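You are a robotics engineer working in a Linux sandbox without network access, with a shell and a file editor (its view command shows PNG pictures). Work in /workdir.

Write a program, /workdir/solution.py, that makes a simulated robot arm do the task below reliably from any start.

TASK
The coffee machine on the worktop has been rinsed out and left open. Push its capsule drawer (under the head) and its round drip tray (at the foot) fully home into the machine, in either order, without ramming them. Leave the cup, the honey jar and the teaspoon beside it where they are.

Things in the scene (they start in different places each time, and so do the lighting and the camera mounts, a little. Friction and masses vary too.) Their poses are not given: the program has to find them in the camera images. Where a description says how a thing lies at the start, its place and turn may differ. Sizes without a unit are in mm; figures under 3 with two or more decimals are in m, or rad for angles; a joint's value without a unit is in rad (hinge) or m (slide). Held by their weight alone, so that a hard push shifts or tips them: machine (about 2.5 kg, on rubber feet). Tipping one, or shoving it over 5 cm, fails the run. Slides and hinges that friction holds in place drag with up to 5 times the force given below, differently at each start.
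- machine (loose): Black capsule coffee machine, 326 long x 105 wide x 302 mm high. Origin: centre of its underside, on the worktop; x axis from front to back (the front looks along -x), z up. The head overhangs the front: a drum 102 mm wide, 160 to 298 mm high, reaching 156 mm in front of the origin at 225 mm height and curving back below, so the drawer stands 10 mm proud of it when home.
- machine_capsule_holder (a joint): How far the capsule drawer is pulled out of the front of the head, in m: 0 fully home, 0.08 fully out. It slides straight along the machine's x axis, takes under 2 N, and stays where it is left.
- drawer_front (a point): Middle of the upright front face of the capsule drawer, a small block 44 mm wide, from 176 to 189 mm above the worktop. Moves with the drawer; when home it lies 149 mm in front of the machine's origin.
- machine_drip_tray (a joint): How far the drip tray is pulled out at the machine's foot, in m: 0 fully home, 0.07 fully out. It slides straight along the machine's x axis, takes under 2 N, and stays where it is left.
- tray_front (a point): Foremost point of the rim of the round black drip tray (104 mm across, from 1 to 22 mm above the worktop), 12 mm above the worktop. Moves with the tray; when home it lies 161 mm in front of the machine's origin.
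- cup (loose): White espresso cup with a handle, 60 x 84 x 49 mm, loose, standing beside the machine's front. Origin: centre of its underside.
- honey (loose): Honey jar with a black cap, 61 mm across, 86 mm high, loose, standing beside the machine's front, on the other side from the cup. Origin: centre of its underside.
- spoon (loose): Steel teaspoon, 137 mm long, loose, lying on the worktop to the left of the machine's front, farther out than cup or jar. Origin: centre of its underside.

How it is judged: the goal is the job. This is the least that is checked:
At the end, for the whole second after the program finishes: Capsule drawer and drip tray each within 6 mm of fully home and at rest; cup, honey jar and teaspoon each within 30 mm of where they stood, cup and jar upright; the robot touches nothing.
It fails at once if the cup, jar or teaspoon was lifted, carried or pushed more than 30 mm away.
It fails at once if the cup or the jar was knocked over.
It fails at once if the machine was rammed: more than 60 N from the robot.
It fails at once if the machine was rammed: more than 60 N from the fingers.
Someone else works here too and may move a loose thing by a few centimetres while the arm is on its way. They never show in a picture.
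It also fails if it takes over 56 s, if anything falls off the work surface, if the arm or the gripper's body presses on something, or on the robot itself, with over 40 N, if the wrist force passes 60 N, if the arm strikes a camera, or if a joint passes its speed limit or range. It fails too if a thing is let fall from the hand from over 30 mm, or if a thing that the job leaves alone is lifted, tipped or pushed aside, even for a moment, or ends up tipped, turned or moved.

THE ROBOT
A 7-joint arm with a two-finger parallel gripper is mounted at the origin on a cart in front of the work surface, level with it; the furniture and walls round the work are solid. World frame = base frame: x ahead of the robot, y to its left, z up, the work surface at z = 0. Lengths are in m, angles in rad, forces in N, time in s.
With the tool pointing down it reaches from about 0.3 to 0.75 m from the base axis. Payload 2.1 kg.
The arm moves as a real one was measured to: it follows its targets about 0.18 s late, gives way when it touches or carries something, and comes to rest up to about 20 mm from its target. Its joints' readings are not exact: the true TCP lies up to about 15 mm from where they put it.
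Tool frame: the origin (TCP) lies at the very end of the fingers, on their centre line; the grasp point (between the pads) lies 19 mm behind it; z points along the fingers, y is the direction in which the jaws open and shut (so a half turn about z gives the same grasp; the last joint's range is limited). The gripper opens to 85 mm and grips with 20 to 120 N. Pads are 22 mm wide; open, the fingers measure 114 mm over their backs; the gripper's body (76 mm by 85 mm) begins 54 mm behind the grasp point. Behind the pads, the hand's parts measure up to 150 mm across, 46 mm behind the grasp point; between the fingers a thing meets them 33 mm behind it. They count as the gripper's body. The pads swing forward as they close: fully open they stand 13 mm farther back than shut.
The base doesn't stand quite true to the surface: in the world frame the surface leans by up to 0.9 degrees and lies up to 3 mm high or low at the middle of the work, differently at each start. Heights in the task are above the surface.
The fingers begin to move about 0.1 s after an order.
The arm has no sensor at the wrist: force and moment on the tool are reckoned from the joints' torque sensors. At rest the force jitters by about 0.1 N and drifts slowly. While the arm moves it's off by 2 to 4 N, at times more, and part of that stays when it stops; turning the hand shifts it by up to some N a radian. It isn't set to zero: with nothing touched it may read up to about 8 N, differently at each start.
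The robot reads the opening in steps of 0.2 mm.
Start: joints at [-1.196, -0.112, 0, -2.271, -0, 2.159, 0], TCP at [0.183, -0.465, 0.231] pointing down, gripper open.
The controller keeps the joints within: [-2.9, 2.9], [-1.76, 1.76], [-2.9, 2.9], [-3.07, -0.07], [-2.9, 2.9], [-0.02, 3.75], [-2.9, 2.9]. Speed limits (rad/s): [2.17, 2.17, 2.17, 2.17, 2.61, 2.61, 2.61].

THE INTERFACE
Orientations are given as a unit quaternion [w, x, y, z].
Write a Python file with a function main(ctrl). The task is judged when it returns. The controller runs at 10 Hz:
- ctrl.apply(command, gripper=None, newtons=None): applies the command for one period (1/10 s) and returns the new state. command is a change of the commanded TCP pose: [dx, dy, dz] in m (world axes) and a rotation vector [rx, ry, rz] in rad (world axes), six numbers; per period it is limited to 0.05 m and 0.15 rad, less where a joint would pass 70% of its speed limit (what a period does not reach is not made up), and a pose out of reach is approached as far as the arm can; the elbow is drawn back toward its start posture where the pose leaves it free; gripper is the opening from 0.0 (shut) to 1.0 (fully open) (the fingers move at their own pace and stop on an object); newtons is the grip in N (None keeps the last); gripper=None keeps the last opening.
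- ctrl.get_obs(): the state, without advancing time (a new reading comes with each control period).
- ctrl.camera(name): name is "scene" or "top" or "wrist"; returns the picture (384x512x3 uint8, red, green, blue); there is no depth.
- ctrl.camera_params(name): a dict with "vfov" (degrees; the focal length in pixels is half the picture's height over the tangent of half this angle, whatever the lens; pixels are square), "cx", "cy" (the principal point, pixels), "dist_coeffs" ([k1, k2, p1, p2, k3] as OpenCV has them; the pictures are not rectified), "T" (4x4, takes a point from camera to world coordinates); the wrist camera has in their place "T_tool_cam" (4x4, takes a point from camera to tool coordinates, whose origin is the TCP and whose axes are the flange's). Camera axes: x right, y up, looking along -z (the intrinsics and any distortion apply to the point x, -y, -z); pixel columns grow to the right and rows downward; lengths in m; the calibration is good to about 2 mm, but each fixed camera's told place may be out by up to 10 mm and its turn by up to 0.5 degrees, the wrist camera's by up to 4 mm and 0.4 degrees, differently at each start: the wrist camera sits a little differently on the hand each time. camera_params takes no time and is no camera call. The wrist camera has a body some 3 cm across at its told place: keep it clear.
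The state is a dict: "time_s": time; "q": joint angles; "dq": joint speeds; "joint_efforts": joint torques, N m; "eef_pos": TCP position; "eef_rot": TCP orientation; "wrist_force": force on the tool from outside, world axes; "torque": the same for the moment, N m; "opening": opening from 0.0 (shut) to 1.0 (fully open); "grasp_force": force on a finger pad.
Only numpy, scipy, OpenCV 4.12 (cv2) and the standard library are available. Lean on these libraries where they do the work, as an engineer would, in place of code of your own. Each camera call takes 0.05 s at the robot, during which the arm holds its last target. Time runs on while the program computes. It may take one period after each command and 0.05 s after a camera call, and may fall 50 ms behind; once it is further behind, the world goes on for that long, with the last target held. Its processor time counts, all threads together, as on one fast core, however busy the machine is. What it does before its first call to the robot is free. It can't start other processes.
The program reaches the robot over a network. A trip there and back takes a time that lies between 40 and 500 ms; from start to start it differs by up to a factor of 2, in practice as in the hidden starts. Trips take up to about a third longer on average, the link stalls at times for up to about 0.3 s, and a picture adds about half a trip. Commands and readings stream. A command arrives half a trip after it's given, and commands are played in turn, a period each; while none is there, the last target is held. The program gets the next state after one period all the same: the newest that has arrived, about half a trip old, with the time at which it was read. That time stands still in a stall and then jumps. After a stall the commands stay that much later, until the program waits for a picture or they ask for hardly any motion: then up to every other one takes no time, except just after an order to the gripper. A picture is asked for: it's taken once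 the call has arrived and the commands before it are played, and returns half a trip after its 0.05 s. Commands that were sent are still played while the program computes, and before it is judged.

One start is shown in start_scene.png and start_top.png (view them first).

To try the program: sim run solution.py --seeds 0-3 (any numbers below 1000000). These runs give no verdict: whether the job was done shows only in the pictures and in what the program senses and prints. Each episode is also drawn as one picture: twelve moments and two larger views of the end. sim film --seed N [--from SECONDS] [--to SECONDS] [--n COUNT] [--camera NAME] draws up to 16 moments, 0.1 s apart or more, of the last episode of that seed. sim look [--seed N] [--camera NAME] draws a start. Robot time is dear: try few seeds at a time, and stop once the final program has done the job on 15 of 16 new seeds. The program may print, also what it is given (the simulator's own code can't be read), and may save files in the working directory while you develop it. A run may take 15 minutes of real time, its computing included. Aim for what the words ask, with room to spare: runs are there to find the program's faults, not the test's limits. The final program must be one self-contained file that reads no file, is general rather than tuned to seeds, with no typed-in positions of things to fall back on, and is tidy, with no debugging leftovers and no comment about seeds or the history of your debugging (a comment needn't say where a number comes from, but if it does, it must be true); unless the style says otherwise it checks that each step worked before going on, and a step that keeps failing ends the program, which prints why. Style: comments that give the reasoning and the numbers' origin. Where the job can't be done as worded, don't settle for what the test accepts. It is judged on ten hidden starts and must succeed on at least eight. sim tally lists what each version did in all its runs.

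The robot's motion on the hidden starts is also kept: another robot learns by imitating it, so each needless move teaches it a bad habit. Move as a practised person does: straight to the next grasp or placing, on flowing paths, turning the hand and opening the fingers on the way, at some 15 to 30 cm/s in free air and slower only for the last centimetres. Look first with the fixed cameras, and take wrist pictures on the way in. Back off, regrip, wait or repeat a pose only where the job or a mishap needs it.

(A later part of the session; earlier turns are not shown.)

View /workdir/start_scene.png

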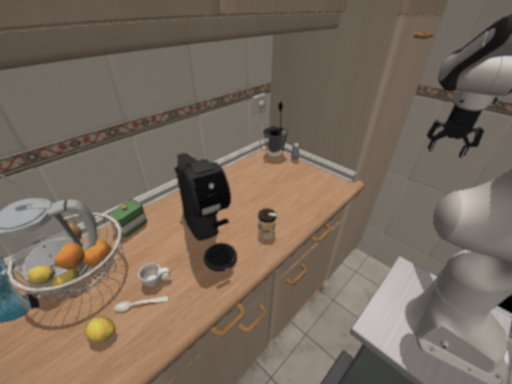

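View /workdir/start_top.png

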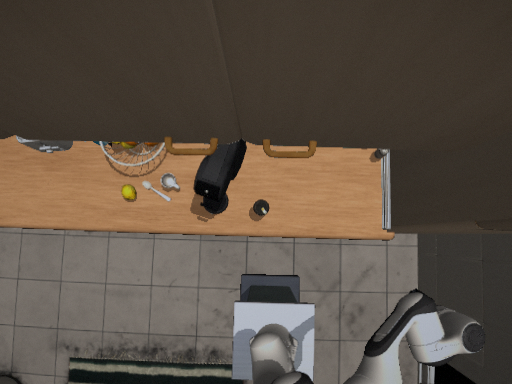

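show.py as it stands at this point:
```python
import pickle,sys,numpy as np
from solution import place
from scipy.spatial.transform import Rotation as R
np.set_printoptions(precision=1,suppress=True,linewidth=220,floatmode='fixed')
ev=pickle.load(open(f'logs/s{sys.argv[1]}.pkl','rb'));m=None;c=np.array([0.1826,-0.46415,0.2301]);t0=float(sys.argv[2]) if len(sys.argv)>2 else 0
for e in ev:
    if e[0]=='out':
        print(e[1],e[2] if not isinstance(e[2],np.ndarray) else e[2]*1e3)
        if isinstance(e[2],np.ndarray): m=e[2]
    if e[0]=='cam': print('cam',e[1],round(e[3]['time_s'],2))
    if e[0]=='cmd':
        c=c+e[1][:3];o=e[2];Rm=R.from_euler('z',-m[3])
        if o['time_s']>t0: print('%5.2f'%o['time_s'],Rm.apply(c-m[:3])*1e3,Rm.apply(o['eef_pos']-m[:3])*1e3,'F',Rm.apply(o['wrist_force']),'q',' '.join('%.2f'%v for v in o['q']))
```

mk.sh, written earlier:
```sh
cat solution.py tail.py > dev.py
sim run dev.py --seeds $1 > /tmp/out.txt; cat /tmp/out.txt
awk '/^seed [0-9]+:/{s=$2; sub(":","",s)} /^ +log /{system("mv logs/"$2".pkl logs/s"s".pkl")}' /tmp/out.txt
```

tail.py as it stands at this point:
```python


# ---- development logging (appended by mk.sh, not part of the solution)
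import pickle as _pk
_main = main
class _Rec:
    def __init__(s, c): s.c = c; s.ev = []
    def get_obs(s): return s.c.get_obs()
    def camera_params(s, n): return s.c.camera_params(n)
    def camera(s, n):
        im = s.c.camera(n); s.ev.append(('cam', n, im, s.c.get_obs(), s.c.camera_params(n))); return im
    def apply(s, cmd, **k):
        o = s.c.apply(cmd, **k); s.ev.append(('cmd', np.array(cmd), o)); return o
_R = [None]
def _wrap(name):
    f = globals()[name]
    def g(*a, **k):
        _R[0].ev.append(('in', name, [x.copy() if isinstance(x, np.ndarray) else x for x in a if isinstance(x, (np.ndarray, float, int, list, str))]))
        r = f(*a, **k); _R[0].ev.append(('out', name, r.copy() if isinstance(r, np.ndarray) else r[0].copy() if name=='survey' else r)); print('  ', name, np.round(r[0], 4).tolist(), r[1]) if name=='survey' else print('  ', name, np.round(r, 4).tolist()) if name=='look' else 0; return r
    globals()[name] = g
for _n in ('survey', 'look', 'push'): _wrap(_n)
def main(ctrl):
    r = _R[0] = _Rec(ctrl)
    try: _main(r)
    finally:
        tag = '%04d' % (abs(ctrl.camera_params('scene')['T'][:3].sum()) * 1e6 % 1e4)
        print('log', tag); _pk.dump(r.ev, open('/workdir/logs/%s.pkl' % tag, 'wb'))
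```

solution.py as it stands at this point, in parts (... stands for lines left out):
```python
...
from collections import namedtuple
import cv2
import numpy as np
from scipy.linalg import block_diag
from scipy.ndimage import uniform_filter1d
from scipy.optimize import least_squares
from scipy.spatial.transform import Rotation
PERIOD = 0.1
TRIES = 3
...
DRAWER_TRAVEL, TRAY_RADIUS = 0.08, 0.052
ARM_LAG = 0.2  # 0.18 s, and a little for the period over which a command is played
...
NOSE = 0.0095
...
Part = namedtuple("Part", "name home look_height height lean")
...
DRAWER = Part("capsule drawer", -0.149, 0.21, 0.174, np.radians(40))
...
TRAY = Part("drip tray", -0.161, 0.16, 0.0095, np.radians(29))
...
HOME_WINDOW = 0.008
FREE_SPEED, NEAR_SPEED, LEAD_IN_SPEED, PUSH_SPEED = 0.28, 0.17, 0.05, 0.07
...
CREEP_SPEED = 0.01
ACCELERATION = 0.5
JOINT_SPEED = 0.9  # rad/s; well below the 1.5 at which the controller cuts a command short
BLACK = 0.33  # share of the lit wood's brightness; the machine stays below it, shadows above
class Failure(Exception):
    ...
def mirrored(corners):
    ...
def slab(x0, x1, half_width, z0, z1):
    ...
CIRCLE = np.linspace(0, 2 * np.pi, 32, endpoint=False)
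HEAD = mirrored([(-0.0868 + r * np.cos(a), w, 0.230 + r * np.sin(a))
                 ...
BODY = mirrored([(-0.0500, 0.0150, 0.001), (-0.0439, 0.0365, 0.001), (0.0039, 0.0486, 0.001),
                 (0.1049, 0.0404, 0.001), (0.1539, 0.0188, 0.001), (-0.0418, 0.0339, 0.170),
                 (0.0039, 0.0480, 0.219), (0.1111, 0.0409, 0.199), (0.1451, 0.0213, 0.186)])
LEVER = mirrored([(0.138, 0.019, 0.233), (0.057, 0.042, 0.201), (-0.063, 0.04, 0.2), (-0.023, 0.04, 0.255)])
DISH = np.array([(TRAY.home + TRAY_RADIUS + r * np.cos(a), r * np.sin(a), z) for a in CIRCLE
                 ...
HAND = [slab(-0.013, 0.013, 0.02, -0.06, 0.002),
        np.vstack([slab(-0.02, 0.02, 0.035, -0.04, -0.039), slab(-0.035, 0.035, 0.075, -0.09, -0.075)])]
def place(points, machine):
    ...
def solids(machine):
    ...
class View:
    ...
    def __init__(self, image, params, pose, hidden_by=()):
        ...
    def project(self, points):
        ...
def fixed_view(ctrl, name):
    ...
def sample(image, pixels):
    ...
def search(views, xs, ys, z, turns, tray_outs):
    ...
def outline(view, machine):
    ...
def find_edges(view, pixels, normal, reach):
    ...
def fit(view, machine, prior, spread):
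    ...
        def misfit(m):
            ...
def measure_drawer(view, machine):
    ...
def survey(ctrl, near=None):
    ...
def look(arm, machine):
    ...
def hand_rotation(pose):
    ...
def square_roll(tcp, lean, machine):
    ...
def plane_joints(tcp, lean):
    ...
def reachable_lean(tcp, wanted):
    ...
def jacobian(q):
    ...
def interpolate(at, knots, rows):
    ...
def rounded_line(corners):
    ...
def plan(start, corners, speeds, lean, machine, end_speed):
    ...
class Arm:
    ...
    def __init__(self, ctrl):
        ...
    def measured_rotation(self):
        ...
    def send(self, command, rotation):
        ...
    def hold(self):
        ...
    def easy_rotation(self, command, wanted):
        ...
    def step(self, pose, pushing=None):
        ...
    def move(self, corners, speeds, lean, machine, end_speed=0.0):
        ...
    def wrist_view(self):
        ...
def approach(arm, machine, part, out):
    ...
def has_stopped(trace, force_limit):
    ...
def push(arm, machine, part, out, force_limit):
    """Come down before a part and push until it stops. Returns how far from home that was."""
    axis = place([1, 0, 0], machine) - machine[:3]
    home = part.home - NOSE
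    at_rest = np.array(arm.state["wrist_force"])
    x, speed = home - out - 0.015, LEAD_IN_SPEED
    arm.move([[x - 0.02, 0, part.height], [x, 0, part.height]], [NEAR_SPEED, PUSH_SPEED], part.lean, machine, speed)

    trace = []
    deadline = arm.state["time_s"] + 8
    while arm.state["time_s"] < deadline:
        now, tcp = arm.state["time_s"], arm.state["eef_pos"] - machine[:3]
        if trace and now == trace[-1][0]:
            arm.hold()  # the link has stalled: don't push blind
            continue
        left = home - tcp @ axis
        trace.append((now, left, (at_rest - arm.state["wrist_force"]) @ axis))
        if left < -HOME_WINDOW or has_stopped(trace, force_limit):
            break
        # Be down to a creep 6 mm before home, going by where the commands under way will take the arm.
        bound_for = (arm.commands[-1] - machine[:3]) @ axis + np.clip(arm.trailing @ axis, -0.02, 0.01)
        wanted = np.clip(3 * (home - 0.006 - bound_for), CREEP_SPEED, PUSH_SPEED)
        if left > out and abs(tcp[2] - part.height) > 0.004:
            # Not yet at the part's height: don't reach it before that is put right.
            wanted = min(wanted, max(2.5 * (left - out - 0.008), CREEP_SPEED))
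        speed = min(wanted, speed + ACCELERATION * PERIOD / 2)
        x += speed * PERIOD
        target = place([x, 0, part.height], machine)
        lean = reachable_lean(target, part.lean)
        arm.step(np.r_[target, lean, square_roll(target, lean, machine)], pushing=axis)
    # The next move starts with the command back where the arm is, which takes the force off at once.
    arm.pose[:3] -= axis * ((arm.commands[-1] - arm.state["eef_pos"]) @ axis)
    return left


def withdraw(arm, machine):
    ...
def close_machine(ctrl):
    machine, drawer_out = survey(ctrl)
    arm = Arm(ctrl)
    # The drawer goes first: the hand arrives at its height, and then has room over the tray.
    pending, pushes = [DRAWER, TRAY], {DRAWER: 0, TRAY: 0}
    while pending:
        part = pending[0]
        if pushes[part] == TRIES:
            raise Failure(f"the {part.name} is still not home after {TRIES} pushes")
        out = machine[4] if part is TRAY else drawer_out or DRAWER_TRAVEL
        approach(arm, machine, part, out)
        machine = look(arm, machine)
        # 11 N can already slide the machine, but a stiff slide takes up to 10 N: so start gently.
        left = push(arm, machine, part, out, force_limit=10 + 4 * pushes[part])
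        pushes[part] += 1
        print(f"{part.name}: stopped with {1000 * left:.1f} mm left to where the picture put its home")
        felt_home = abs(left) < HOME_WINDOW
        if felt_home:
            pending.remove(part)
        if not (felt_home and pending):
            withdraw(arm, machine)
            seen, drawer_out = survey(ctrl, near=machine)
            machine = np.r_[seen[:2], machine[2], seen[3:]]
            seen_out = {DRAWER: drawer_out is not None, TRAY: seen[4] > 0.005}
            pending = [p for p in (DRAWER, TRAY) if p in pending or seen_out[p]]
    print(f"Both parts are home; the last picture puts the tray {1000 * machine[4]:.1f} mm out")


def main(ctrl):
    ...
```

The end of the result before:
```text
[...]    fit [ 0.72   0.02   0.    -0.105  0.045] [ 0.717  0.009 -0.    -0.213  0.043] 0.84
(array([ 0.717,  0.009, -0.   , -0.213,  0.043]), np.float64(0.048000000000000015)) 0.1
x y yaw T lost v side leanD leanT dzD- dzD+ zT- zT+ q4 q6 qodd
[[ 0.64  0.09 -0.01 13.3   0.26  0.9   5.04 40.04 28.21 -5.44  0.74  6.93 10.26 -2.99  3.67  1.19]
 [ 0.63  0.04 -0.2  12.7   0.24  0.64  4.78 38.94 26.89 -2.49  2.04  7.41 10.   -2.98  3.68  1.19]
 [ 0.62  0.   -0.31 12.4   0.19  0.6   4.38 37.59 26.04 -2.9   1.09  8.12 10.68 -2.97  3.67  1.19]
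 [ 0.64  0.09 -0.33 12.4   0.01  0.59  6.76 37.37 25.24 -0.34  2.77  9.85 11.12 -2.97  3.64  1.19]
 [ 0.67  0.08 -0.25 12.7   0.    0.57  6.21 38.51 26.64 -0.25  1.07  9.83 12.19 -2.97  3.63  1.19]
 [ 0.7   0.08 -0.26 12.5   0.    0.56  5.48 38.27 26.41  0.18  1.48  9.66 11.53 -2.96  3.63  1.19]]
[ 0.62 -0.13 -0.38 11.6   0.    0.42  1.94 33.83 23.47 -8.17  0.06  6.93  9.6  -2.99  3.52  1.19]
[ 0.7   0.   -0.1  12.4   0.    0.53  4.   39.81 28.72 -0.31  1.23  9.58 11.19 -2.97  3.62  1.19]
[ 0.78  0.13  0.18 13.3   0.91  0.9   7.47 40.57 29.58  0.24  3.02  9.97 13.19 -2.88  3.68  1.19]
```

```bash
cd /workdir; cp tail.py tail0.py; python3 - <<'E'
s=open('tail.py').read()
s=s.replace("    try: _main(r)\n","""    try:
        _main(r)
        m=[e[2] for e in r.ev if e[:2]==('out','look')][-1]
        for k in range(5): o=ctrl.apply(np.array([0,0,-.004,0,0,0]))
        for k in range(4): o=ctrl.apply(np.array([0,0,-.0012,0,0,0]))
        F=[];Z=[]
        for k in range(40):
            o=ctrl.apply(np.array([0,0,-.0012,0,0,0]));R=Rotation.from_quat(np.roll(o['eef_rot'],-1)).as_matrix()
            F.append(o['wrist_force'][2]);Z.append(1e3*(o['eef_pos'][2]-m[2]-.011*abs(R[2,0])-.0075*abs(R[2,1])))
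            if F[-1]-np.median(F)>4: break
        print('touch',np.round(Z[-8:],1),np.round(F[-8:],1))
        for k in range(3): ctrl.apply(np.array([0,0,.01,0,0,0]))
""")
open('tail.py','w').write(s)
E
sh mk.sh 0,4,5,6 || true; cp tail0.py tail.py
```

```text
seed 0: ran (15.81 s, 0.31 s of it while the program computed)
  peaks (forces smoothed over 0.04 s; joint_speed as a share of its limit): {'wrist_N': 12.31, 'joint_speed': 0.45}
  printed:
       survey [0.6247, -0.1173, -0.0002, -0.2386, 0.042] 0.027999999999999997
       look [0.642, -0.1204, 0.0114, -0.243, 0.0419]
    capsule drawer: stopped with 1.4 mm left to where the picture put its home
       look [0.6421, -0.119, 0.0106, -0.2363, 0.0419]
    drip tray: stopped with 0.3 mm left to where the picture put its home
       survey [0.6258, -0.1178, -0.0002, -0.2319, 0.0007] None
    Both parts are home; the last picture puts the tray 0.7 mm out
    touch [ 1.6  0.9 -0.  -1.  -2.1 -3.3 -4.5 -5.1] [-5.5 -5.1 -5.8 -6.3 -5.8 -5.3 -5.8  0.9]
    log 8401
seed 4: ran (15.61 s, 0.12 s of it while the program computed)
  peaks (forces smoothed over 0.04 s; joint_speed as a share of its limit): {'wrist_N': 15.31, 'joint_speed': 0.39}
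  printed:
       survey [0.6753, 0.0425, -0.0002, -0.1772, 0.0563] 0.023999999999999994
       look [0.6823, 0.0458, 0.0089, -0.1742, 0.0532]
    capsule drawer: stopped with 0.8 mm left to where the picture put its home
       look [0.6808, 0.0452, 0.0089, -0.1788, 0.0533]
    drip tray: stopped with -0.1 mm left to where the picture put its home
       survey [0.6762, 0.0421, -0.0003, -0.1777, 0.003] None
    Both parts are home; the last picture puts the tray 3.0 mm out
    touch [ 3.9  3.2  2.3  1.2  0.  -0.3 -0.4 -0.5] [ 0.8  0.8 -0.2 -1.   0.1  2.1  3.7  4.9]
    log 8510
seed 5: ran (17.42 s, 0.19 s of it while the program computed)
  peaks (forces smoothed over 0.04 s; joint_speed as a share of its limit): {'wrist_N': 9.93, 'joint_speed': 0.36}
  printed:
       survey [0.742, 0.1089, -0.0003, -0.3729, 0.0425] 0.04400000000000001
       look [0.7458, 0.1177, 0.0092, -0.3428, 0.0405]
    capsule drawer: stopped with 0.1 mm left to where the picture put its home
       look [0.7425, 0.1141, 0.008, -0.3669, 0.0395]
    drip tray: stopped with -1.9 mm left to where the picture put its home
       survey [0.7423, 0.1089, -0.0002, -0.3767, 0.0036] None
    Both parts are home; the last picture puts the tray 3.6 mm out
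    touch [ 0.9 -0.3 -1.3 -1.5 -1.5 -1.6 -1.7 -1.8] [-0.  -1.3  0.1  0.8  1.   2.2  3.7  4.6]
    log 3227
seed 6: ran (16.34 s, 0.12 s of it while the program computed)
  peaks (forces smoothed over 0.04 s; joint_speed as a share of its limit): {'wrist_N': 14.21, 'joint_speed': 0.41}
  printed:
       survey [0.6518, 0.0835, 0.0001, -0.18, 0.0323] 0.048000000000000015
       look [0.6483, 0.0808, 0.0135, -0.2002, 0.0318]
    capsule drawer: stopped with -0.6 mm left to where the picture put its home
       look [0.6474, 0.0812, 0.0135, -0.2028, 0.0314]
    drip tray: stopped with -0.3 mm left to where the picture put its home
       survey [0.6525, 0.0829, 0.0, -0.1791, 0.0013] None
    Both parts are home; the last picture puts the tray 1.3 mm out
    touch [ 2.2  1.1 -0.1 -1.2 -2.4 -3.6 -4.8 -5.2] [-0.  -0.3 -0.1 -0.2  0.3  0.8  1.2  5.6]
    log 8051
seed 0 drawn, picture: /workdir/pics/film_23_0.png
seed 4 drawn, picture: /workdir/pics/film_23_4.png
seed 5 drawn, picture: /workdir/pics/film_23_5.png
seed 6 drawn, picture: /workdir/pics/film_23_6.png
4 run
```

```bash
cd /workdir; python3 show.py 5 0 | cut -c1-130; sim film --seed 5 --from 5 --to 13 --n 12 --camera scene
```

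View /workdir/pics/film_23_5.png

```text
cam scene 0.14
cam top 0.32
survey [ 742.0  108.9   -0.3 -372.9   42.5]
 0.47 [-311.8 -733.2  230.3] [-312.2 -737.4  230.4] F [ 0.3 -2.0 -0.5] q -1.20 -0.11 -0.00 -2.27 0.00 2.16 0.00
 0.57 [-311.4 -727.7  230.1] [-312.2 -737.4  230.4] F [ 0.3 -1.8 -0.8] q -1.20 -0.11 0.00 -2.27 -0.00 2.16 0.00
 0.67 [-310.3 -716.0  229.8] [-312.5 -736.8  229.7] F [ 1.1 -3.9 -0.2] q -1.20 -0.11 -0.00 -2.28 -0.00 2.16 -0.00
 0.77 [-308.8 -699.5  229.6] [-311.8 -734.5  227.8] F [ 0.7 -3.6 -0.2] q -1.19 -0.11 0.00 -2.28 0.00 2.16 -0.00
 0.87 [-307.0 -678.2  229.7] [-309.6 -728.7  225.4] F [ 0.3 -3.8 -0.9] q -1.18 -0.12 0.00 -2.29 0.00 2.17 -0.00
 0.97 [-305.3 -652.3  230.1] [-306.1 -717.7  223.6] F [ 1.2 -4.4  0.8] q -1.17 -0.14 0.01 -2.32 0.00 2.19 -0.01
 1.07 [-304.0 -625.0  230.5] [-302.2 -701.1  223.0] F [ 0.9 -4.3 -0.6] q -1.15 -0.17 0.03 -2.37 -0.00 2.21 -0.03
 1.17 [-303.0 -597.7  230.8] [-298.4 -679.0  223.6] F [ 1.5 -3.6 -2.5] q -1.13 -0.22 0.04 -2.42 0.00 2.23 -0.05
 1.27 [-302.2 -570.5  230.6] [-295.0 -652.3  225.0] F [-0.7 -1.7 -1.2] q -1.09 -0.28 0.06 -2.48 0.01 2.26 -0.07
 1.37 [-301.5 -543.2  229.9] [-292.7 -623.0  226.7] F [ 0.9 -2.4 -0.9] q -1.06 -0.35 0.08 -2.55 0.02 2.28 -0.09
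 1.47 [-300.5 -516.0  228.9] [-291.8 -593.5  227.8] F [-0.5 -3.8 -0.8] q -1.01 -0.42 0.09 -2.62 0.03 2.30 -0.11
 1.57 [-299.2 -488.7  227.7] [-291.9 -564.6  228.0] F [-1.1 -3.8 -0.6] q -0.96 -0.49 0.11 -2.68 0.05 2.32 -0.13
 1.67 [-297.2 -461.6  226.5] [-292.1 -536.3  227.5] F [-0.2 -2.8 -1.5] q -0.91 -0.56 0.12 -2.74 0.07 2.34 -0.14
 1.77 [-294.9 -434.4  225.3] [-292.1 -508.4  226.3] F [ 1.1 -3.4 -0.5] q -0.86 -0.62 0.14 -2.80 0.09 2.36 -0.16
 1.87 [-292.2 -407.2  224.2] [-291.7 -480.5  224.9] F [ 0.1 -2.8 -2.3] q -0.80 -0.67 0.15 -2.85 0.12 2.38 -0.17
 1.97 [-289.2 -380.1  223.3] [-290.7 -452.8  223.6] F [-0.8 -3.7 -1.5] q -0.74 -0.72 0.16 -2.89 0.15 2.41 -0.17
 2.07 [-286.1 -353.0  222.5] [-289.6 -425.3  222.3] F [-0.2 -3.4 -1.8] q -0.67 -0.76 0.18 -2.92 0.19 2.43 -0.17
 2.17 [-282.8 -325.9  221.7] [-288.7 -398.3  221.2] F [-1.8 -3.3 -0.6] q -0.61 -0.78 0.20 -2.94 0.22 2.44 -0.17
 2.27 [-279.2 -298.8  220.9] [-287.1 -371.9  220.6] F [-0.4 -4.0 -1.4] q -0.56 -0.79 0.22 -2.95 0.26 2.45 -0.17
 2.37 [-275.6 -271.8  220.1] [-284.8 -346.0  221.0] F [-1.5 -5.3 -0.9] q -0.51 -0.79 0.24 -2.96 0.29 2.47 -0.17
 2.47 [-272.1 -244.7  219.0] [-282.3 -320.5  222.6] F [-2.1 -4.7 -1.0] q -0.46 -0.79 0.26 -2.96 0.33 2.50 -0.17
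 2.57 [-268.7 -217.7  217.3] [-279.4 -294.5  224.1] F [-1.2 -5.7 -2.2] q -0.41 -0.78 0.29 -2.96 0.37 2.53 -0.15
 2.66 [-265.5 -190.9  215.2] [-276.6 -270.3  224.2] F [-0.1 -5.5 -2.2] q -0.36 -0.76 0.31 -2.96 0.41 2.58 -0.13
 2.77 [-262.6 -166.4  213.4] [-273.3 -241.7  223.2] F [-0.5 -6.0 -2.9] q -0.30 -0.73 0.34 -2.96 0.47 2.64 -0.10
 2.87 [-259.7 -140.2  211.8] [-270.4 -215.6  221.3] F [-1.7 -5.9 -2.7] q -0.25 -0.69 0.37 -2.96 0.52 2.72 -0.07
 2.97 [-256.8 -113.1  210.4] [-268.2 -191.1  218.7] F [-0.6 -5.7 -2.8] q -0.20 -0.64 0.39 -2.96 0.58 2.81 -0.05
 3.07 [-253.8  -86.0  209.4] [-266.7 -167.5  216.3] F [-2.7 -5.4 -3.8] q -0.14 -0.59 0.40 -2.95 0.64 2.91 -0.03
 3.17 [-250.7  -60.3  208.7] [-265.4 -143.0  214.7] F [-4.1 -6.9 -2.9] q -0.09 -0.52 0.42 -2.94 0.69 2.99 0.00
 3.27 [-247.9  -39.1  208.1] [-263.4 -117.2  214.1] F [-3.6 -6.6 -3.2] q -0.04 -0.46 0.43 -2.90 0.74 3.06 0.03
 3.37 [-245.5  -22.7  207.4] [-260.5  -91.0  213.9] F [-3.0 -5.6 -3.3] q 0.00 -0.39 0.43 -2.86 0.77 3.12 0.07
 3.47 [-243.9  -11.1  206.8] [-257.2  -66.5  212.9] F [-1.5 -6.9 -4.2] q 0.04 -0.32 0.44 -2.82 0.78 3.17 0.12
 3.57 [-243.2   -5.6  206.5] [-254.0  -45.9  210.7] F [-2.2 -4.7 -1.8] q 0.06 -0.25 0.44 -2.78 0.78 3.22 0.16
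 3.67 [-242.7   -1.4  206.9] [-251.3  -30.3  207.5] F [-0.9 -5.5 -2.6] q 0.08 -0.20 0.44 -2.75 0.78 3.25 0.20
 3.68 [-242.7   -1.4  206.9] [-250.9  -28.2  207.0] F [-2.1 -5.5 -1.8] q 0.08 -0.19 0.44 -2.75 0.78 3.26 0.20
 3.87 [-242.7   -1.4  206.9] [-247.4  -13.6  202.9] F [-2.5 -6.3 -1.9] q 0.09 -0.14 0.44 -2.72 0.76 3.28 0.25
 3.97 [-242.7   -1.4  206.9] [-246.6  -10.2  202.5] F [-3.3 -6.4 -1.5] q 0.09 -0.13 0.44 -2.71 0.75 3.29 0.27
cam wrist 4.21
look [ 745.8  117.7    9.2 -342.8   40.5]
 4.39 [-242.6   -3.5  196.6] [-246.4   -7.7  195.3] F [-2.6 -6.6 -2.5] q 0.09 -0.13 0.43 -2.71 0.69 3.29 0.33
 4.49 [-240.8   -1.3  192.3] [-246.2   -7.8  195.4] F [-2.6 -6.1 -2.1] q 0.09 -0.13 0.43 -2.71 0.68 3.29 0.33
 4.59 [-236.5    0.6  184.5] [-245.7   -7.4  195.7] F [-1.2 -7.8 -2.0] q 0.09 -0.13 0.43 -2.71 0.67 3.29 0.34
 4.69 [-230.7    2.0  178.6] [-245.0   -6.1  195.2] F [-1.5 -6.0 -2.1] q 0.09 -0.13 0.43 -2.71 0.65 3.29 0.36
 4.79 [-225.5    2.6  175.7] [-243.7   -5.5  191.7] F [-1.5 -6.1 -2.5] q 0.08 -0.11 0.44 -2.71 0.63 3.31 0.36
 4.89 [-219.9    3.3  174.0] [-241.4   -6.3  184.8] F [-3.4 -6.4 -4.1] q 0.06 -0.08 0.46 -2.71 0.63 3.34 0.36
 4.99 [-214.1    4.3  173.8] [-238.1   -6.4  177.8] F [-3.1 -6.5 -1.9] q 0.05 -0.05 0.46 -2.70 0.63 3.36 0.36
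 5.09 [-207.0    5.4  174.5] [-234.0   -4.4  173.2] F [-2.5 -5.7 -3.1] q 0.05 -0.03 0.46 -2.68 0.62 3.37 0.36
 5.19 [-200.0    5.6  175.2] [-228.7   -2.1  171.4] F [-3.9 -4.8 -2.1] q 0.05 -0.01 0.45 -2.67 0.61 3.37 0.36
 5.29 [-193.0    5.4  175.5] [-220.8   -1.4  172.1] F [-3.8 -5.0 -4.4] q 0.05 0.01 0.44 -2.65 0.59 3.37 0.36
 5.39 [-186.0    5.5  175.5] [-211.6   -1.9  173.7] F [-2.7 -4.7 -4.5] q 0.05 0.02 0.42 -2.64 0.56 3.37 0.36
 5.49 [-179.0    6.0  175.3] [-204.4   -2.2  174.0] F [-3.8 -7.5 -3.0] q 0.06 0.03 0.39 -2.62 0.54 3.37 0.36
 5.58 [-172.0    6.5  175.3] [-199.1   -2.4  174.0] F [-4.6 -7.1 -3.3] q 0.06 0.04 0.38 -2.61 0.52 3.37 0.36
 5.69 [-166.2    6.8  175.4] [-192.6   -2.7  174.0] F [-4.1 -6.1 -2.0] q 0.07 0.05 0.35 -2.60 0.50 3.37 0.36
 5.79 [-161.9    7.2  175.4] [-185.9   -2.9  174.0] F [-6.6 -8.4 -3.3] q 0.08 0.06 0.33 -2.58 0.48 3.36 0.36
 5.89 [-158.8    7.7  175.4] [-179.1   -3.2  174.0] F [-4.9 -6.4 -2.5] q 0.08 0.07 0.32 -2.57 0.46 3.35 0.37
 5.99 [-156.9    8.2  175.3] [-173.1   -3.3  174.0] F [-4.6 -6.6 -1.3] q 0.08 0.08 0.30 -2.56 0.44 3.35 0.38
 6.09 [-155.9    8.6  175.3] [-168.3   -3.4  174.0] F [-4.6 -7.9 -2.5] q 0.08 0.09 0.29 -2.55 0.42 3.35 0.38
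 6.19 [-154.9    9.2  175.4] [-165.0   -3.1  173.8] F [-5.8 -8.3 -1.9] q 0.09 0.10 0.28 -2.54 0.40 3.34 0.39
 6.29 [-153.9    9.7  175.4] [-163.2   -2.5  173.5] F [-4.8 -8.2 -3.1] q 0.09 0.10 0.27 -2.53 0.39 3.34 0.40
 6.39 [-152.9   10.1  175.5] [-162.3   -1.7  173.2] F [-5.6 -7.1 -2.5] q 0.10 0.11 0.26 -2.53 0.37 3.34 0.42
 6.49 [-151.9   10.3  175.7] [-161.7   -0.9  172.9] F [-4.7 -6.3 -2.1] q 0.10 0.11 0.26 -2.53 0.36 3.34 0.43
 6.59 [-150.9   10.3  176.0] [-161.0   -0.3  172.7] F [-4.9 -7.8 -2.1] q 0.10 0.11 0.25 -2.53 0.34 3.34 0.44
 6.69 [-149.9   10.3  176.2] [-160.2   -0.0  172.7] F [-4.0 -8.6 -2.2] q 0.11 0.11 0.24 -2.52 0.33 3.34 0.45
 6.79 [-148.9   10.3  176.4] [-159.1   -0.1  172.7] F [-3.8 -8.3 -2.6] q 0.11 0.11 0.24 -2.52 0.32 3.34 0.46
 6.89 [-147.9   10.3  176.7] [-158.7    0.1  172.6] F [-7.4 -9.6 -0.9] q 0.11 0.11 0.23 -2.52 0.31 3.33 0.47
 6.99 [-146.9   10.3  176.9] [-158.6    0.2  172.6] F [ -9.2 -10.1  -0.5] q 0.12 0.11 0.22 -2.52 0.30 3.33 0.48
push 0.00012258064988024397
 7.09 [-161.1   10.2  176.8] [-158.6    0.4  172.6] F [ -9.0 -10.3  -0.6] q 0.12 0.11 0.22 -2.52 0.29 3.33 0.48
 7.19 [-166.5   10.1  175.9] [-158.6    0.7  172.6] F [ -8.1 -10.6  -1.1] q 0.12 0.11 0.21 -2.52 0.28 3.33 0.49
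 7.29 [-178.8    9.9  174.4] [-159.4    2.1  172.7] F [-2.7 -7.4 -4.0] q 0.13 0.11 0.21 -2.52 0.27 3.33 0.50
 7.39 [-195.2    9.4  172.1] [-161.9    5.8  172.7] F [-0.8 -6.9 -4.3] q 0.14 0.11 0.21 -2.52 0.26 3.33 0.50
 7.49 [-212.0    7.9  169.8] [-167.4    9.6  170.6] F [-0.4 -5.1 -2.4] q 0.15 0.11 0.20 -2.53 0.26 3.33 0.51
 7.59 [-228.3    5.7  167.9] [-177.3   12.6  166.6] F [-1.6 -6.9 -3.3] q 0.18 0.11 0.19 -2.54 0.26 3.35 0.52
 7.69 [-240.7    3.4  167.3] [-191.9   14.3  162.3] F [-1.9 -7.3 -2.7] q 0.20 0.10 0.19 -2.58 0.26 3.37 0.54
 7.79 [-248.0    1.3  167.7] [-208.8   14.3  159.0] F [-3.4 -5.8 -2.9] q 0.23 0.08 0.19 -2.62 0.27 3.39 0.56
 7.89 [-250.3   -0.5  168.5] [-224.7   12.5  157.3] F [-3.0 -5.3 -2.3] q 0.25 0.05 0.19 -2.66 0.29 3.41 0.57
 7.99 [-250.3   -0.5  168.5] [-237.0    9.7  157.4] F [-1.6 -5.8 -3.6] q 0.27 0.03 0.19 -2.69 0.30 3.41 0.59
 8.09 [-250.3   -0.5  168.5] [-244.3    6.4  158.8] F [-3.1 -4.4 -2.1] q 0.27 0.01 0.19 -2.72 0.30 3.42 0.60
 8.19 [-250.3   -0.5  168.5] [-246.7    3.4  160.6] F [-2.6 -5.8 -2.3] q 0.28 -0.01 0.19 -2.73 0.30 3.42 0.60
cam wrist 8.38
look [ 742.5  114.1    8.0 -366.9   39.5]
 8.54 [-248.1   -3.1  168.0] [-244.2   -0.9  163.0] F [-1.4 -4.6 -3.3] q 0.28 -0.01 0.18 -2.74 0.30 3.42 0.60
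 8.64 [-250.7   -3.1  160.3] [-244.3   -0.8  163.0] F [-1.2 -4.8 -3.2] q 0.28 -0.01 0.18 -2.74 0.30 3.42 0.60
 8.74 [-252.1   -3.1  148.3] [-244.2   -1.3  162.7] F [-1.7 -5.0 -3.0] q 0.28 -0.01 0.18 -2.74 0.30 3.42 0.60
 8.84 [-252.4   -2.9  133.1] [-245.5   -2.6  160.9] F [-1.5 -5.9 -1.2] q 0.29 -0.01 0.17 -2.74 0.30 3.42 0.60
 8.94 [-252.5   -2.4  117.1] [-248.7   -4.3  155.9] F [-2.4 -5.8 -1.9] q 0.29 -0.01 0.17 -2.75 0.30 3.42 0.61
 9.04 [-252.0   -1.5  100.9] [-252.1   -5.7  146.4] F [-2.1 -4.3 -1.0] q 0.30 0.01 0.17 -2.75 0.30 3.42 0.61
 9.14 [-250.7   -0.4   84.7] [-255.1   -8.2  132.4] F [-1.1 -6.3 -0.9] q 0.31 0.04 0.16 -2.75 0.30 3.43 0.61
 9.24 [-248.8    1.1   68.5] [-257.8  -10.8  115.7] F [-1.9 -5.8 -0.1] q 0.31 0.08 0.15 -2.75 0.30 3.44 0.61
 9.34 [-246.5    3.2   52.5] [-258.9  -11.5   99.0] F [-2.1 -5.9 -1.5] q 0.32 0.12 0.14 -2.73 0.29 3.46 0.61
 9.44 [-244.3    5.0   37.2] [-258.1  -10.6   82.8] F [-2.0 -5.2 -1.2] q 0.32 0.17 0.13 -2.71 0.28 3.46 0.62
 9.54 [-240.0    6.3   26.5] [-256.1   -8.8   66.9] F [-1.8 -5.6 -2.3] q 0.33 0.22 0.12 -2.69 0.26 3.46 0.62
 9.64 [-233.9    7.1   21.5] [-253.5   -6.7   51.5] F [-2.0 -6.1 -2.3] q 0.33 0.27 0.11 -2.66 0.25 3.46 0.62
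 9.74 [-228.0    7.7   19.2] [-249.7   -4.6   37.7] F [-1.5 -5.6 -2.9] q 0.33 0.32 0.11 -2.63 0.23 3.46 0.62
 9.84 [-223.4    8.0   17.7] [-244.4   -2.7   27.4] F [-2.3 -6.3 -2.4] q 0.33 0.36 0.10 -2.60 0.21 3.46 0.62
 9.94 [-218.2    8.1   15.8] [-237.9   -1.1   21.3] F [-1.1 -5.6 -2.7] q 0.33 0.38 0.09 -2.57 0.20 3.46 0.62
10.04 [-213.5    8.1   14.4] [-231.6    0.3   18.6] F [-1.5 -5.1 -2.5] q 0.33 0.40 0.08 -2.56 0.19 3.46 0.62
10.14 [-210.3    7.8   13.5] [-226.1    1.3   17.5] F [-1.2 -4.8 -3.5] q 0.33 0.41 0.07 -2.54 0.18 3.46 0.62
10.24 [-208.6    7.5   12.5] [-221.1    1.9   16.8] F [-2.3 -5.5 -2.8] q 0.33 0.42 0.06 -2.53 0.17 3.46 0.62
10.34 [-207.6    7.2   11.5] [-217.0    2.1   15.9] F [-1.9 -6.1 -1.5] q 0.33 0.43 0.06 -2.52 0.16 3.46 0.63
10.44 [-206.6    6.8   10.5] [-214.0    2.1   14.9] F [-2.9 -4.4 -1.9] q 0.33 0.43 0.05 -2.51 0.16 3.46 0.63
10.54 [-205.6    6.5    9.7] [-212.2    2.0   13.8] F [-2.3 -4.4 -2.6] q 0.33 0.44 0.05 -2.51 0.15 3.46 0.63
10.64 [-204.6    6.1    9.1] [-211.2    1.7   12.6] F [-2.5 -5.7 -2.1] q 0.33 0.44 0.05 -2.50 0.15 3.46 0.64
10.74 [-201.1    5.9    8.7] [-210.4    1.4   11.5] F [-1.5 -5.9 -1.3] q 0.33 0.45 0.04 -2.50 0.14 3.46 0.64
10.84 [-195.1    5.6    8.4] [-209.4    1.1   10.7] F [-3.1 -5.2 -0.5] q 0.33 0.45 0.04 -2.50 0.13 3.46 0.64
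10.94 [-188.1    5.5    8.3] [-208.2    1.2   10.4] F [-3.3 -6.2 -0.1] q 0.33 0.45 0.04 -2.49 0.13 3.46 0.65
11.04 [-182.5    5.3    8.3] [-205.8    1.0   10.5] F [-3.2 -5.7 -0.8] q 0.33 0.46 0.03 -2.49 0.12 3.46 0.65
11.14 [-177.6    5.2    8.1] [-201.3    1.0   10.5] F [-3.8 -5.6 -1.6] q 0.33 0.46 0.03 -2.48 0.12 3.45 0.65
11.24 [-173.4    5.1    7.9] [-195.7    1.0   10.5] F [-2.5 -6.1 -1.0] q 0.33 0.46 0.02 -2.46 0.11 3.44 0.65
11.34 [-170.4    5.0    7.8] [-189.9    0.9   10.5] F [-3.2 -5.4 -2.3] q 0.33 0.47 0.01 -2.45 0.11 3.43 0.65
11.44 [-168.6    4.9    7.7] [-184.8    0.8   10.4] F [-3.1 -5.3 -0.4] q 0.32 0.48 0.01 -2.44 0.10 3.43 0.65
11.54 [-167.6    4.8    7.6] [-180.5    0.8   10.4] F [-2.9 -5.5 -0.9] q 0.32 0.48 0.01 -2.43 0.10 3.42 0.65
11.64 [-166.6    4.6    7.5] [-177.5    0.8   10.2] F [-4.4 -5.9  0.0] q 0.32 0.49 0.01 -2.42 0.09 3.42 0.65
11.74 [-165.6    4.5    7.3] [-175.6    0.9   10.0] F [-4.4 -6.7 -0.9] q 0.32 0.49 0.00 -2.41 0.09 3.42 0.65
11.84 [-164.6    4.3    7.3] [-174.5    1.0    9.6] F [-5.0 -6.7 -1.3] q 0.32 0.49 0.00 -2.41 0.09 3.41 0.65
11.94 [-163.6    4.1    7.3] [-173.7    1.0    9.4] F [-4.3 -6.0 -1.9] q 0.31 0.49 0.00 -2.41 0.08 3.41 0.65
12.04 [-162.6    4.0    7.4] [-172.8    1.0    9.3] F [-3.9 -5.7 -1.7] q 0.31 0.49 0.00 -2.41 0.08 3.41 0.65
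12.13 [-161.6    3.8    7.4] [-171.9    1.0    9.3] F [-2.8 -6.1 -1.5] q 0.31 0.50 0.00 -2.40 0.08 3.41 0.65
12.24 [-160.6    3.6    7.4] [-170.9    1.0    9.4] F [-3.3 -5.5 -1.4] q 0.31 0.50 0.00 -2.40 0.08 3.41 0.65
12.34 [-159.6    3.4    7.4] [-170.0    0.9    9.4] F [-4.5 -6.5 -1.7] q 0.31 0.50 0.00 -2.40 0.07 3.41 0.65
12.44 [-158.6    3.3    7.5] [-169.0    0.9    9.4] F [-3.0 -5.8 -2.4] q 0.31 0.50 0.00 -2.40 0.07 3.41 0.65
12.54 [-157.6    3.1    7.5] [-168.7    1.0    9.1] F [-5.1 -6.3 -1.0] q 0.31 0.50 0.00 -2.40 0.07 3.41 0.66
12.64 [-156.6    3.0    7.6] [-168.7    0.9    9.1] F [-5.8 -6.8  0.4] q 0.31 0.50 0.00 -2.40 0.07 3.40 0.66
12.74 [-155.6    2.8    7.7] [-168.6    0.9    9.0] F [-6.8 -6.7  0.8] q 0.31 0.50 0.00 -2.40 0.07 3.40 0.66
push -0.001882544627059779
12.84 [-170.7    2.6    8.8] [-168.6    0.9    9.0] F [-8.0 -7.3  1.7] q 0.31 0.50 0.00 -2.39 0.06 3.40 0.66
12.94 [-173.8    2.5   11.9] [-168.6    1.0    8.9] F [-6.9 -7.6  1.9] q 0.31 0.50 0.00 -2.39 0.06 3.40 0.66
13.04 [-184.0    2.2   17.4] [-169.1    1.3    8.8] F [-2.8 -6.3 -2.4] q 0.31 0.50 0.00 -2.39 0.06 3.40 0.66
13.13 [-197.2    2.0   24.0] [-169.5    1.7    8.7] F [-2.1 -6.7 -3.3] q 0.31 0.50 0.00 -2.40 0.05 3.40 0.66
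13.24 [-207.5    1.7   29.0] [-171.9    1.6    8.0] F [-0.2 -6.2 -2.5] q 0.31 0.50 0.00 -2.40 0.05 3.40 0.66
13.34 [-213.4    1.5   32.6] [-179.1    1.8    8.8] F [ 0.0 -6.6 -2.8] q 0.31 0.49 0.01 -2.42 0.05 3.40 0.67
13.44 [-214.8    1.3   34.8] [-189.3    2.7   12.6] F [-1.4 -6.2 -2.7] q 0.31 0.46 0.02 -2.44 0.05 3.40 0.68
cam scene 13.62
survey [ 742.3  108.9   -0.2 -376.7    3.6]
picture: /workdir/pics/part_0_5.png
```

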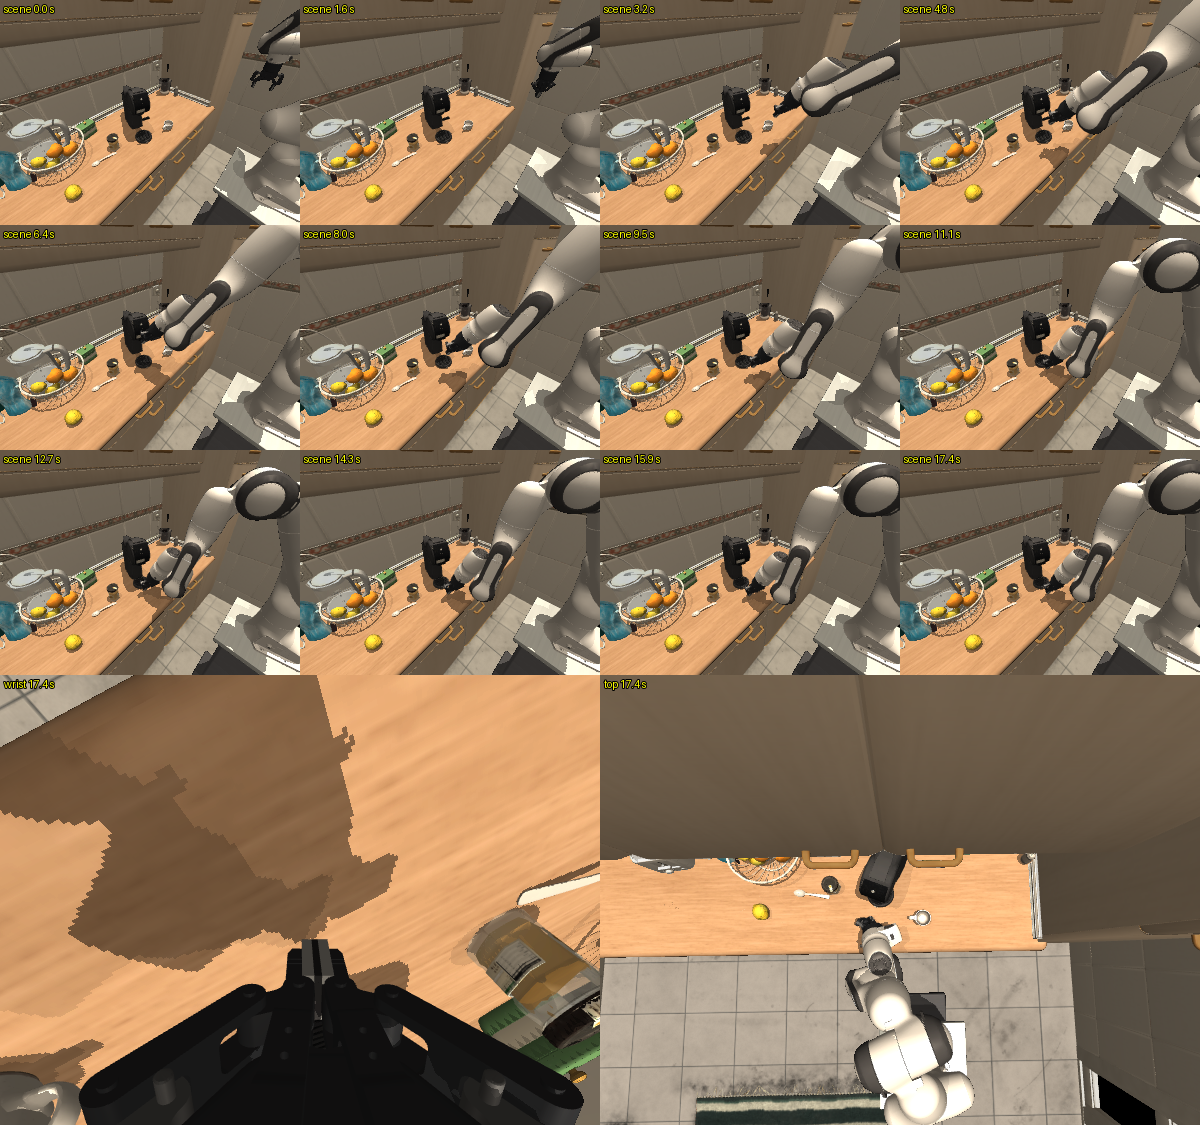

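```bash
cd /workdir; python3 - <<'E'
s=open('solution.py').read()
s=s.replace('''    x, speed = home - out - 0.015, LEAD_IN_SPEED
''','''    arm.error[2] = 0  # that was mostly joint friction, which turns round as the arm goes down
    x, speed = home - out - 0.015, LEAD_IN_SPEED
''')
s=s.replace('''            seen_out = {DRAWER: drawer_out is not None, TRAY: seen[4] > 0.005}
''','''            # The picture reads the tray up to 4 mm out when it is against its stop.
            seen_out = {DRAWER: drawer_out is not None, TRAY: seen[4] > 0.007}
''')
open('solution.py','w').write(s)
E
cat >> tail.py <<'E'
_sv, _ps, _n = survey, push, {}
def survey(ctrl, near=None):
    m, d = _sv(ctrl, near)
    if near is None: m = m + [0.03, -0.035, 0, 0.1, 0]
    return m, d
def push(arm, machine, part, out, force_limit):
    _n[part] = _n.get(part, 0) + 1
    side = ctrl_side[0]
    if _n[part] == 1 and part.name[0] == side: part = part._replace(height=part.height + (0.022 if side == 'd' else -0.04))
    return _ps(arm, machine, part, out, force_limit)
ctrl_side = ['d']
E
sh mk.sh 7; sed -i "s/ctrl_side = \['d'\]/ctrl_side = ['c']/; s/\[0.03, -0.035, 0, 0.1, 0\]/[-0.03, 0.035, 0, -0.1, 0]/" tail.py; sh mk.sh 8; cp tail0.py tail.py
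```

```text
seed 7: ran (21.37 s, 0.27 s of it while the program computed)
  peaks (forces smoothed over 0.04 s; joint_speed as a share of its limit): {'wrist_N': 18.06, 'joint_speed': 0.37}
  printed:
       survey [0.665, 0.076, -0.0002, -0.1346, 0.0475] 0.038000000000000006
       look [0.6849, 0.071, 0.0122, -0.1112, 0.0498]
    capsule drawer: stopped with 0.4 mm left to where the picture put its home
       look [0.6853, 0.0698, 0.0119, -0.1237, 0.0506]
    drip tray: stopped with -8.0 mm left to where the picture put its home
       survey [0.6652, 0.0758, -0.0003, -0.1327, 0.0466] None
       look [0.6817, 0.0718, 0.0117, -0.1199, 0.0466]
    drip tray: stopped with -4.0 mm left to where the picture put its home
       survey [0.6649, 0.0759, -0.0003, -0.1328, -0.001] None
    Both parts are home; the last picture puts the tray -1.0 mm out
    log 6646
seed 7 drawn, picture: /workdir/pics/film_24_7.png
1 run
seed 8: ran (22.11 s, 0.28 s of it while the program computed)
  peaks (forces smoothed over 0.04 s; joint_speed as a share of its limit): {'wrist_N': 8.26, 'joint_speed': 0.39}
  printed:
       survey [0.6852, 0.042, -0.0002, -0.258, 0.0439] 0.04200000000000001
       look [0.6826, 0.0425, 0.0103, -0.2779, 0.043]
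    capsule drawer: stopped with -9.0 mm left to where the picture put its home
       survey [0.6855, 0.0419, -0.0003, -0.2575, 0.0438] None
       look [0.6823, 0.0439, 0.0102, -0.2576, 0.0429]
    capsule drawer: stopped with 0.4 mm left to where the picture put its home
       look [0.6822, 0.0451, 0.0092, -0.2598, 0.0431]
    drip tray: stopped with -0.3 mm left to where the picture put its home
       survey [0.6866, 0.0409, -0.0002, -0.2556, 0.0028] None
    Both parts are home; the last picture puts the tray 2.8 mm out
    log 0020
seed 8 drawn, picture: /workdir/pics/film_25_8.png
1 run
```

```bash
cd /workdir; for s in 7 4 6; do echo == $s; python3 show.py $s 0 | cut -c1-75 | grep -B9 -A4 '^push' | head -15; done;  python3 show.py 7 0 | cut -c1-75 | grep -B9 -A4 '^push' | tail -15
```

```text
== 7
 5.56 [-151.4    5.8  175.9] [-172.8   -2.5  172.4] F [-7.5 -2.7 -0.2] q 0.
 5.65 [-150.4    6.2  176.0] [-168.4   -2.6  172.5] F [-5.0 -4.3  0.5] q 0.
 5.76 [-149.4    6.6  176.2] [-164.6   -2.7  172.5] F [-5.5 -2.3  1.5] q 0.
 5.86 [-148.4    7.1  176.6] [-162.2   -2.8  172.6] F [-6.0 -2.4  0.4] q 0.
 5.96 [-147.4    7.6  176.8] [-160.8   -2.8  172.6] F [-6.7 -3.8  0.6] q 0.
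 6.06 [-146.4    8.1  177.0] [-159.9   -2.7  172.6] F [-6.4 -4.0  0.4] q 0.
 6.16 [-145.4    8.5  177.2] [-159.2   -2.7  172.6] F [-8.0 -4.2  1.6] q 0.
 6.26 [-144.4    9.0  177.5] [-159.1   -2.6  172.6] F [-11.9  -5.1   3.8] q
 6.36 [-143.4    9.4  177.7] [-158.9   -2.5  172.6] F [-15.6  -5.9   6.3] q
push 0.0004436943163142193
 6.46 [-161.1    9.8  177.7] [-158.8   -2.2  172.6] F [-17.9  -6.9   8.4] q
 6.56 [-164.2   10.2  177.1] [-158.8   -1.6  172.7] F [-17.3  -6.2   9.1] q
 6.66 [-174.7   10.6  175.9] [-159.5   -1.2  172.6] F [-1.9 -1.8  1.6] q 0.
 6.76 [-189.1   10.6  174.2] [-160.2    2.4  172.7] F [-2.4 -2.5  0.3] q 0.
--
== 4
 4.83 [-160.4    5.2  174.6] [-194.6   -0.1  172.7] F [-2.8 -1.5 -0.8] q 0.
 4.93 [-155.6    5.4  175.0] [-188.6   -0.1  172.5] F [-3.9 -2.4  0.8] q 0.
 5.03 [-152.3    5.7  174.7] [-182.8   -0.3  172.6] F [-3.2 -2.4 -0.9] q 0.
 5.13 [-149.9    5.7  174.5] [-176.8   -0.6  172.7] F [-3.9 -2.9 -2.1] q 0.
 5.22 [-148.3    5.4  175.0] [-171.4   -0.7  172.7] F [-1.8 -3.6 -0.5] q 0.
 5.33 [-147.3    5.6  175.5] [-165.9   -0.9  172.7] F [-2.6 -3.2 -0.7] q 0.
 5.42 [-146.3    6.0  175.6] [-162.3   -1.0  172.7] F [-3.2 -2.4  0.2] q 0.
 5.53 [-145.3    6.1  175.7] [-159.4   -1.1  172.7] F [-7.5 -4.1  1.7] q 0.
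 5.63 [-144.3    6.3  176.0] [-159.3   -0.7  172.6] F [-10.8  -5.6   1.7] q
push 0.0007584016046181807
 5.72 [-161.5    6.3  175.9] [-159.1   -0.7  172.6] F [-13.0  -5.9   3.2] q
 5.83 [-165.0    6.5  175.3] [-159.0   -0.6  172.6] F [-15.1  -6.5   4.4] q
 5.93 [-176.1    6.6  174.1] [-159.0   -0.1  172.5] F [-12.3  -5.9   3.8] q
 6.03 [-190.8    6.5  172.5] [-159.7    0.3  172.0] F [-0.6 -1.1 -3.2] q 0.
--
== 6
 5.53 [-155.1    6.9  174.9] [-166.0    2.3  172.5] F [-5.2  2.1  0.6] q 0.
 5.62 [-154.1    6.5  175.2] [-163.9    2.2  172.5] F [-3.6  2.0 -0.2] q 0.
 5.72 [-153.1    6.1  175.5] [-162.7    2.1  172.5] F [-4.1  3.1 -0.2] q 0.
 5.83 [-152.1    5.7  175.7] [-161.8    2.1  172.6] F [-5.2  2.1 -0.7] q 0.
 5.92 [-151.1    5.3  176.0] [-161.0    1.9  172.7] F [-4.5  2.4 -0.6] q 0.
 6.03 [-150.1    5.0  176.2] [-160.0    1.7  172.9] F [-5.2  3.8 -1.6] q 0.
 6.12 [-149.1    4.7  176.4] [-159.0    1.4  173.2] F [-4.8  3.6 -0.6] q 0.
 6.22 [-148.1    4.5  176.5] [-158.1    1.2  173.4] F [-7.3  3.3 -0.3] q 0.
 6.33 [-147.1    4.4  176.5] [-157.9    1.5  173.4] F [-12.7   1.4   2.6] q
push -0.0006104366827237306
 6.42 [-160.4    4.0  176.3] [-157.8    1.6  173.3] F [-16.5  -0.1   5.1] q
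 6.53 [-164.9    3.7  175.3] [-158.1    1.7  173.0] F [-13.5  -0.4   4.8] q
 6.62 [-176.5    3.3  173.6] [-158.7    1.7  172.7] F [-4.0  2.1 -1.5] q 0.
 6.72 [-186.4    3.1  172.3] [-160.6    2.2  171.1] F [-2.0  3.5  0.2] q 0.
--
--
18.33 [-161.4   -0.8    5.3] [-170.0    1.1   11.7] F [-3.9 -0.9  2.2] q 0.
18.43 [-160.4   -1.0    4.9] [-169.1    0.8   11.3] F [-3.8 -1.7  2.3] q 0.
18.53 [-159.4   -1.1    4.7] [-168.2    0.5   10.8] F [-3.8 -0.5  1.7] q 0.
18.63 [-158.4   -1.2    4.5] [-167.7   -0.0    9.8] F [-4.6 -0.6  1.1] q 0.
18.73 [-157.4   -1.1    4.6] [-167.1   -0.6    8.6] F [-4.0 -0.6  1.4] q 0.
18.82 [-156.4   -0.9    4.9] [-166.6   -0.8    7.9] F [-5.5 -0.5  3.8] q 0.
18.93 [-155.4   -0.8    5.2] [-166.5   -0.8    8.0] F [-6.2 -1.1  3.8] q 0.
19.03 [-154.4   -0.6    5.5] [-166.5   -0.8    7.9] F [-6.4 -1.7  3.6] q 0.
19.13 [-153.4   -0.5    5.7] [-166.5   -0.8    7.8] F [-6.9 -2.0  4.3] q 0.
push -0.004046590644561837
19.23 [-168.5   -0.4    7.1] [-166.4   -0.8    7.8] F [-8.0 -2.0  5.2] q 0.
19.32 [-171.9   -0.2   10.6] [-166.4   -0.8    7.8] F [-8.1 -1.8  5.6] q 0.
19.43 [-182.0   -0.0   16.2] [-166.9   -0.6    7.5] F [-2.2 -1.4 -0.6] q 0.
19.53 [-195.2    0.0   22.9] [-167.6   -0.4    7.1] F [-1.4 -1.0 -1.1] q 0.
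```

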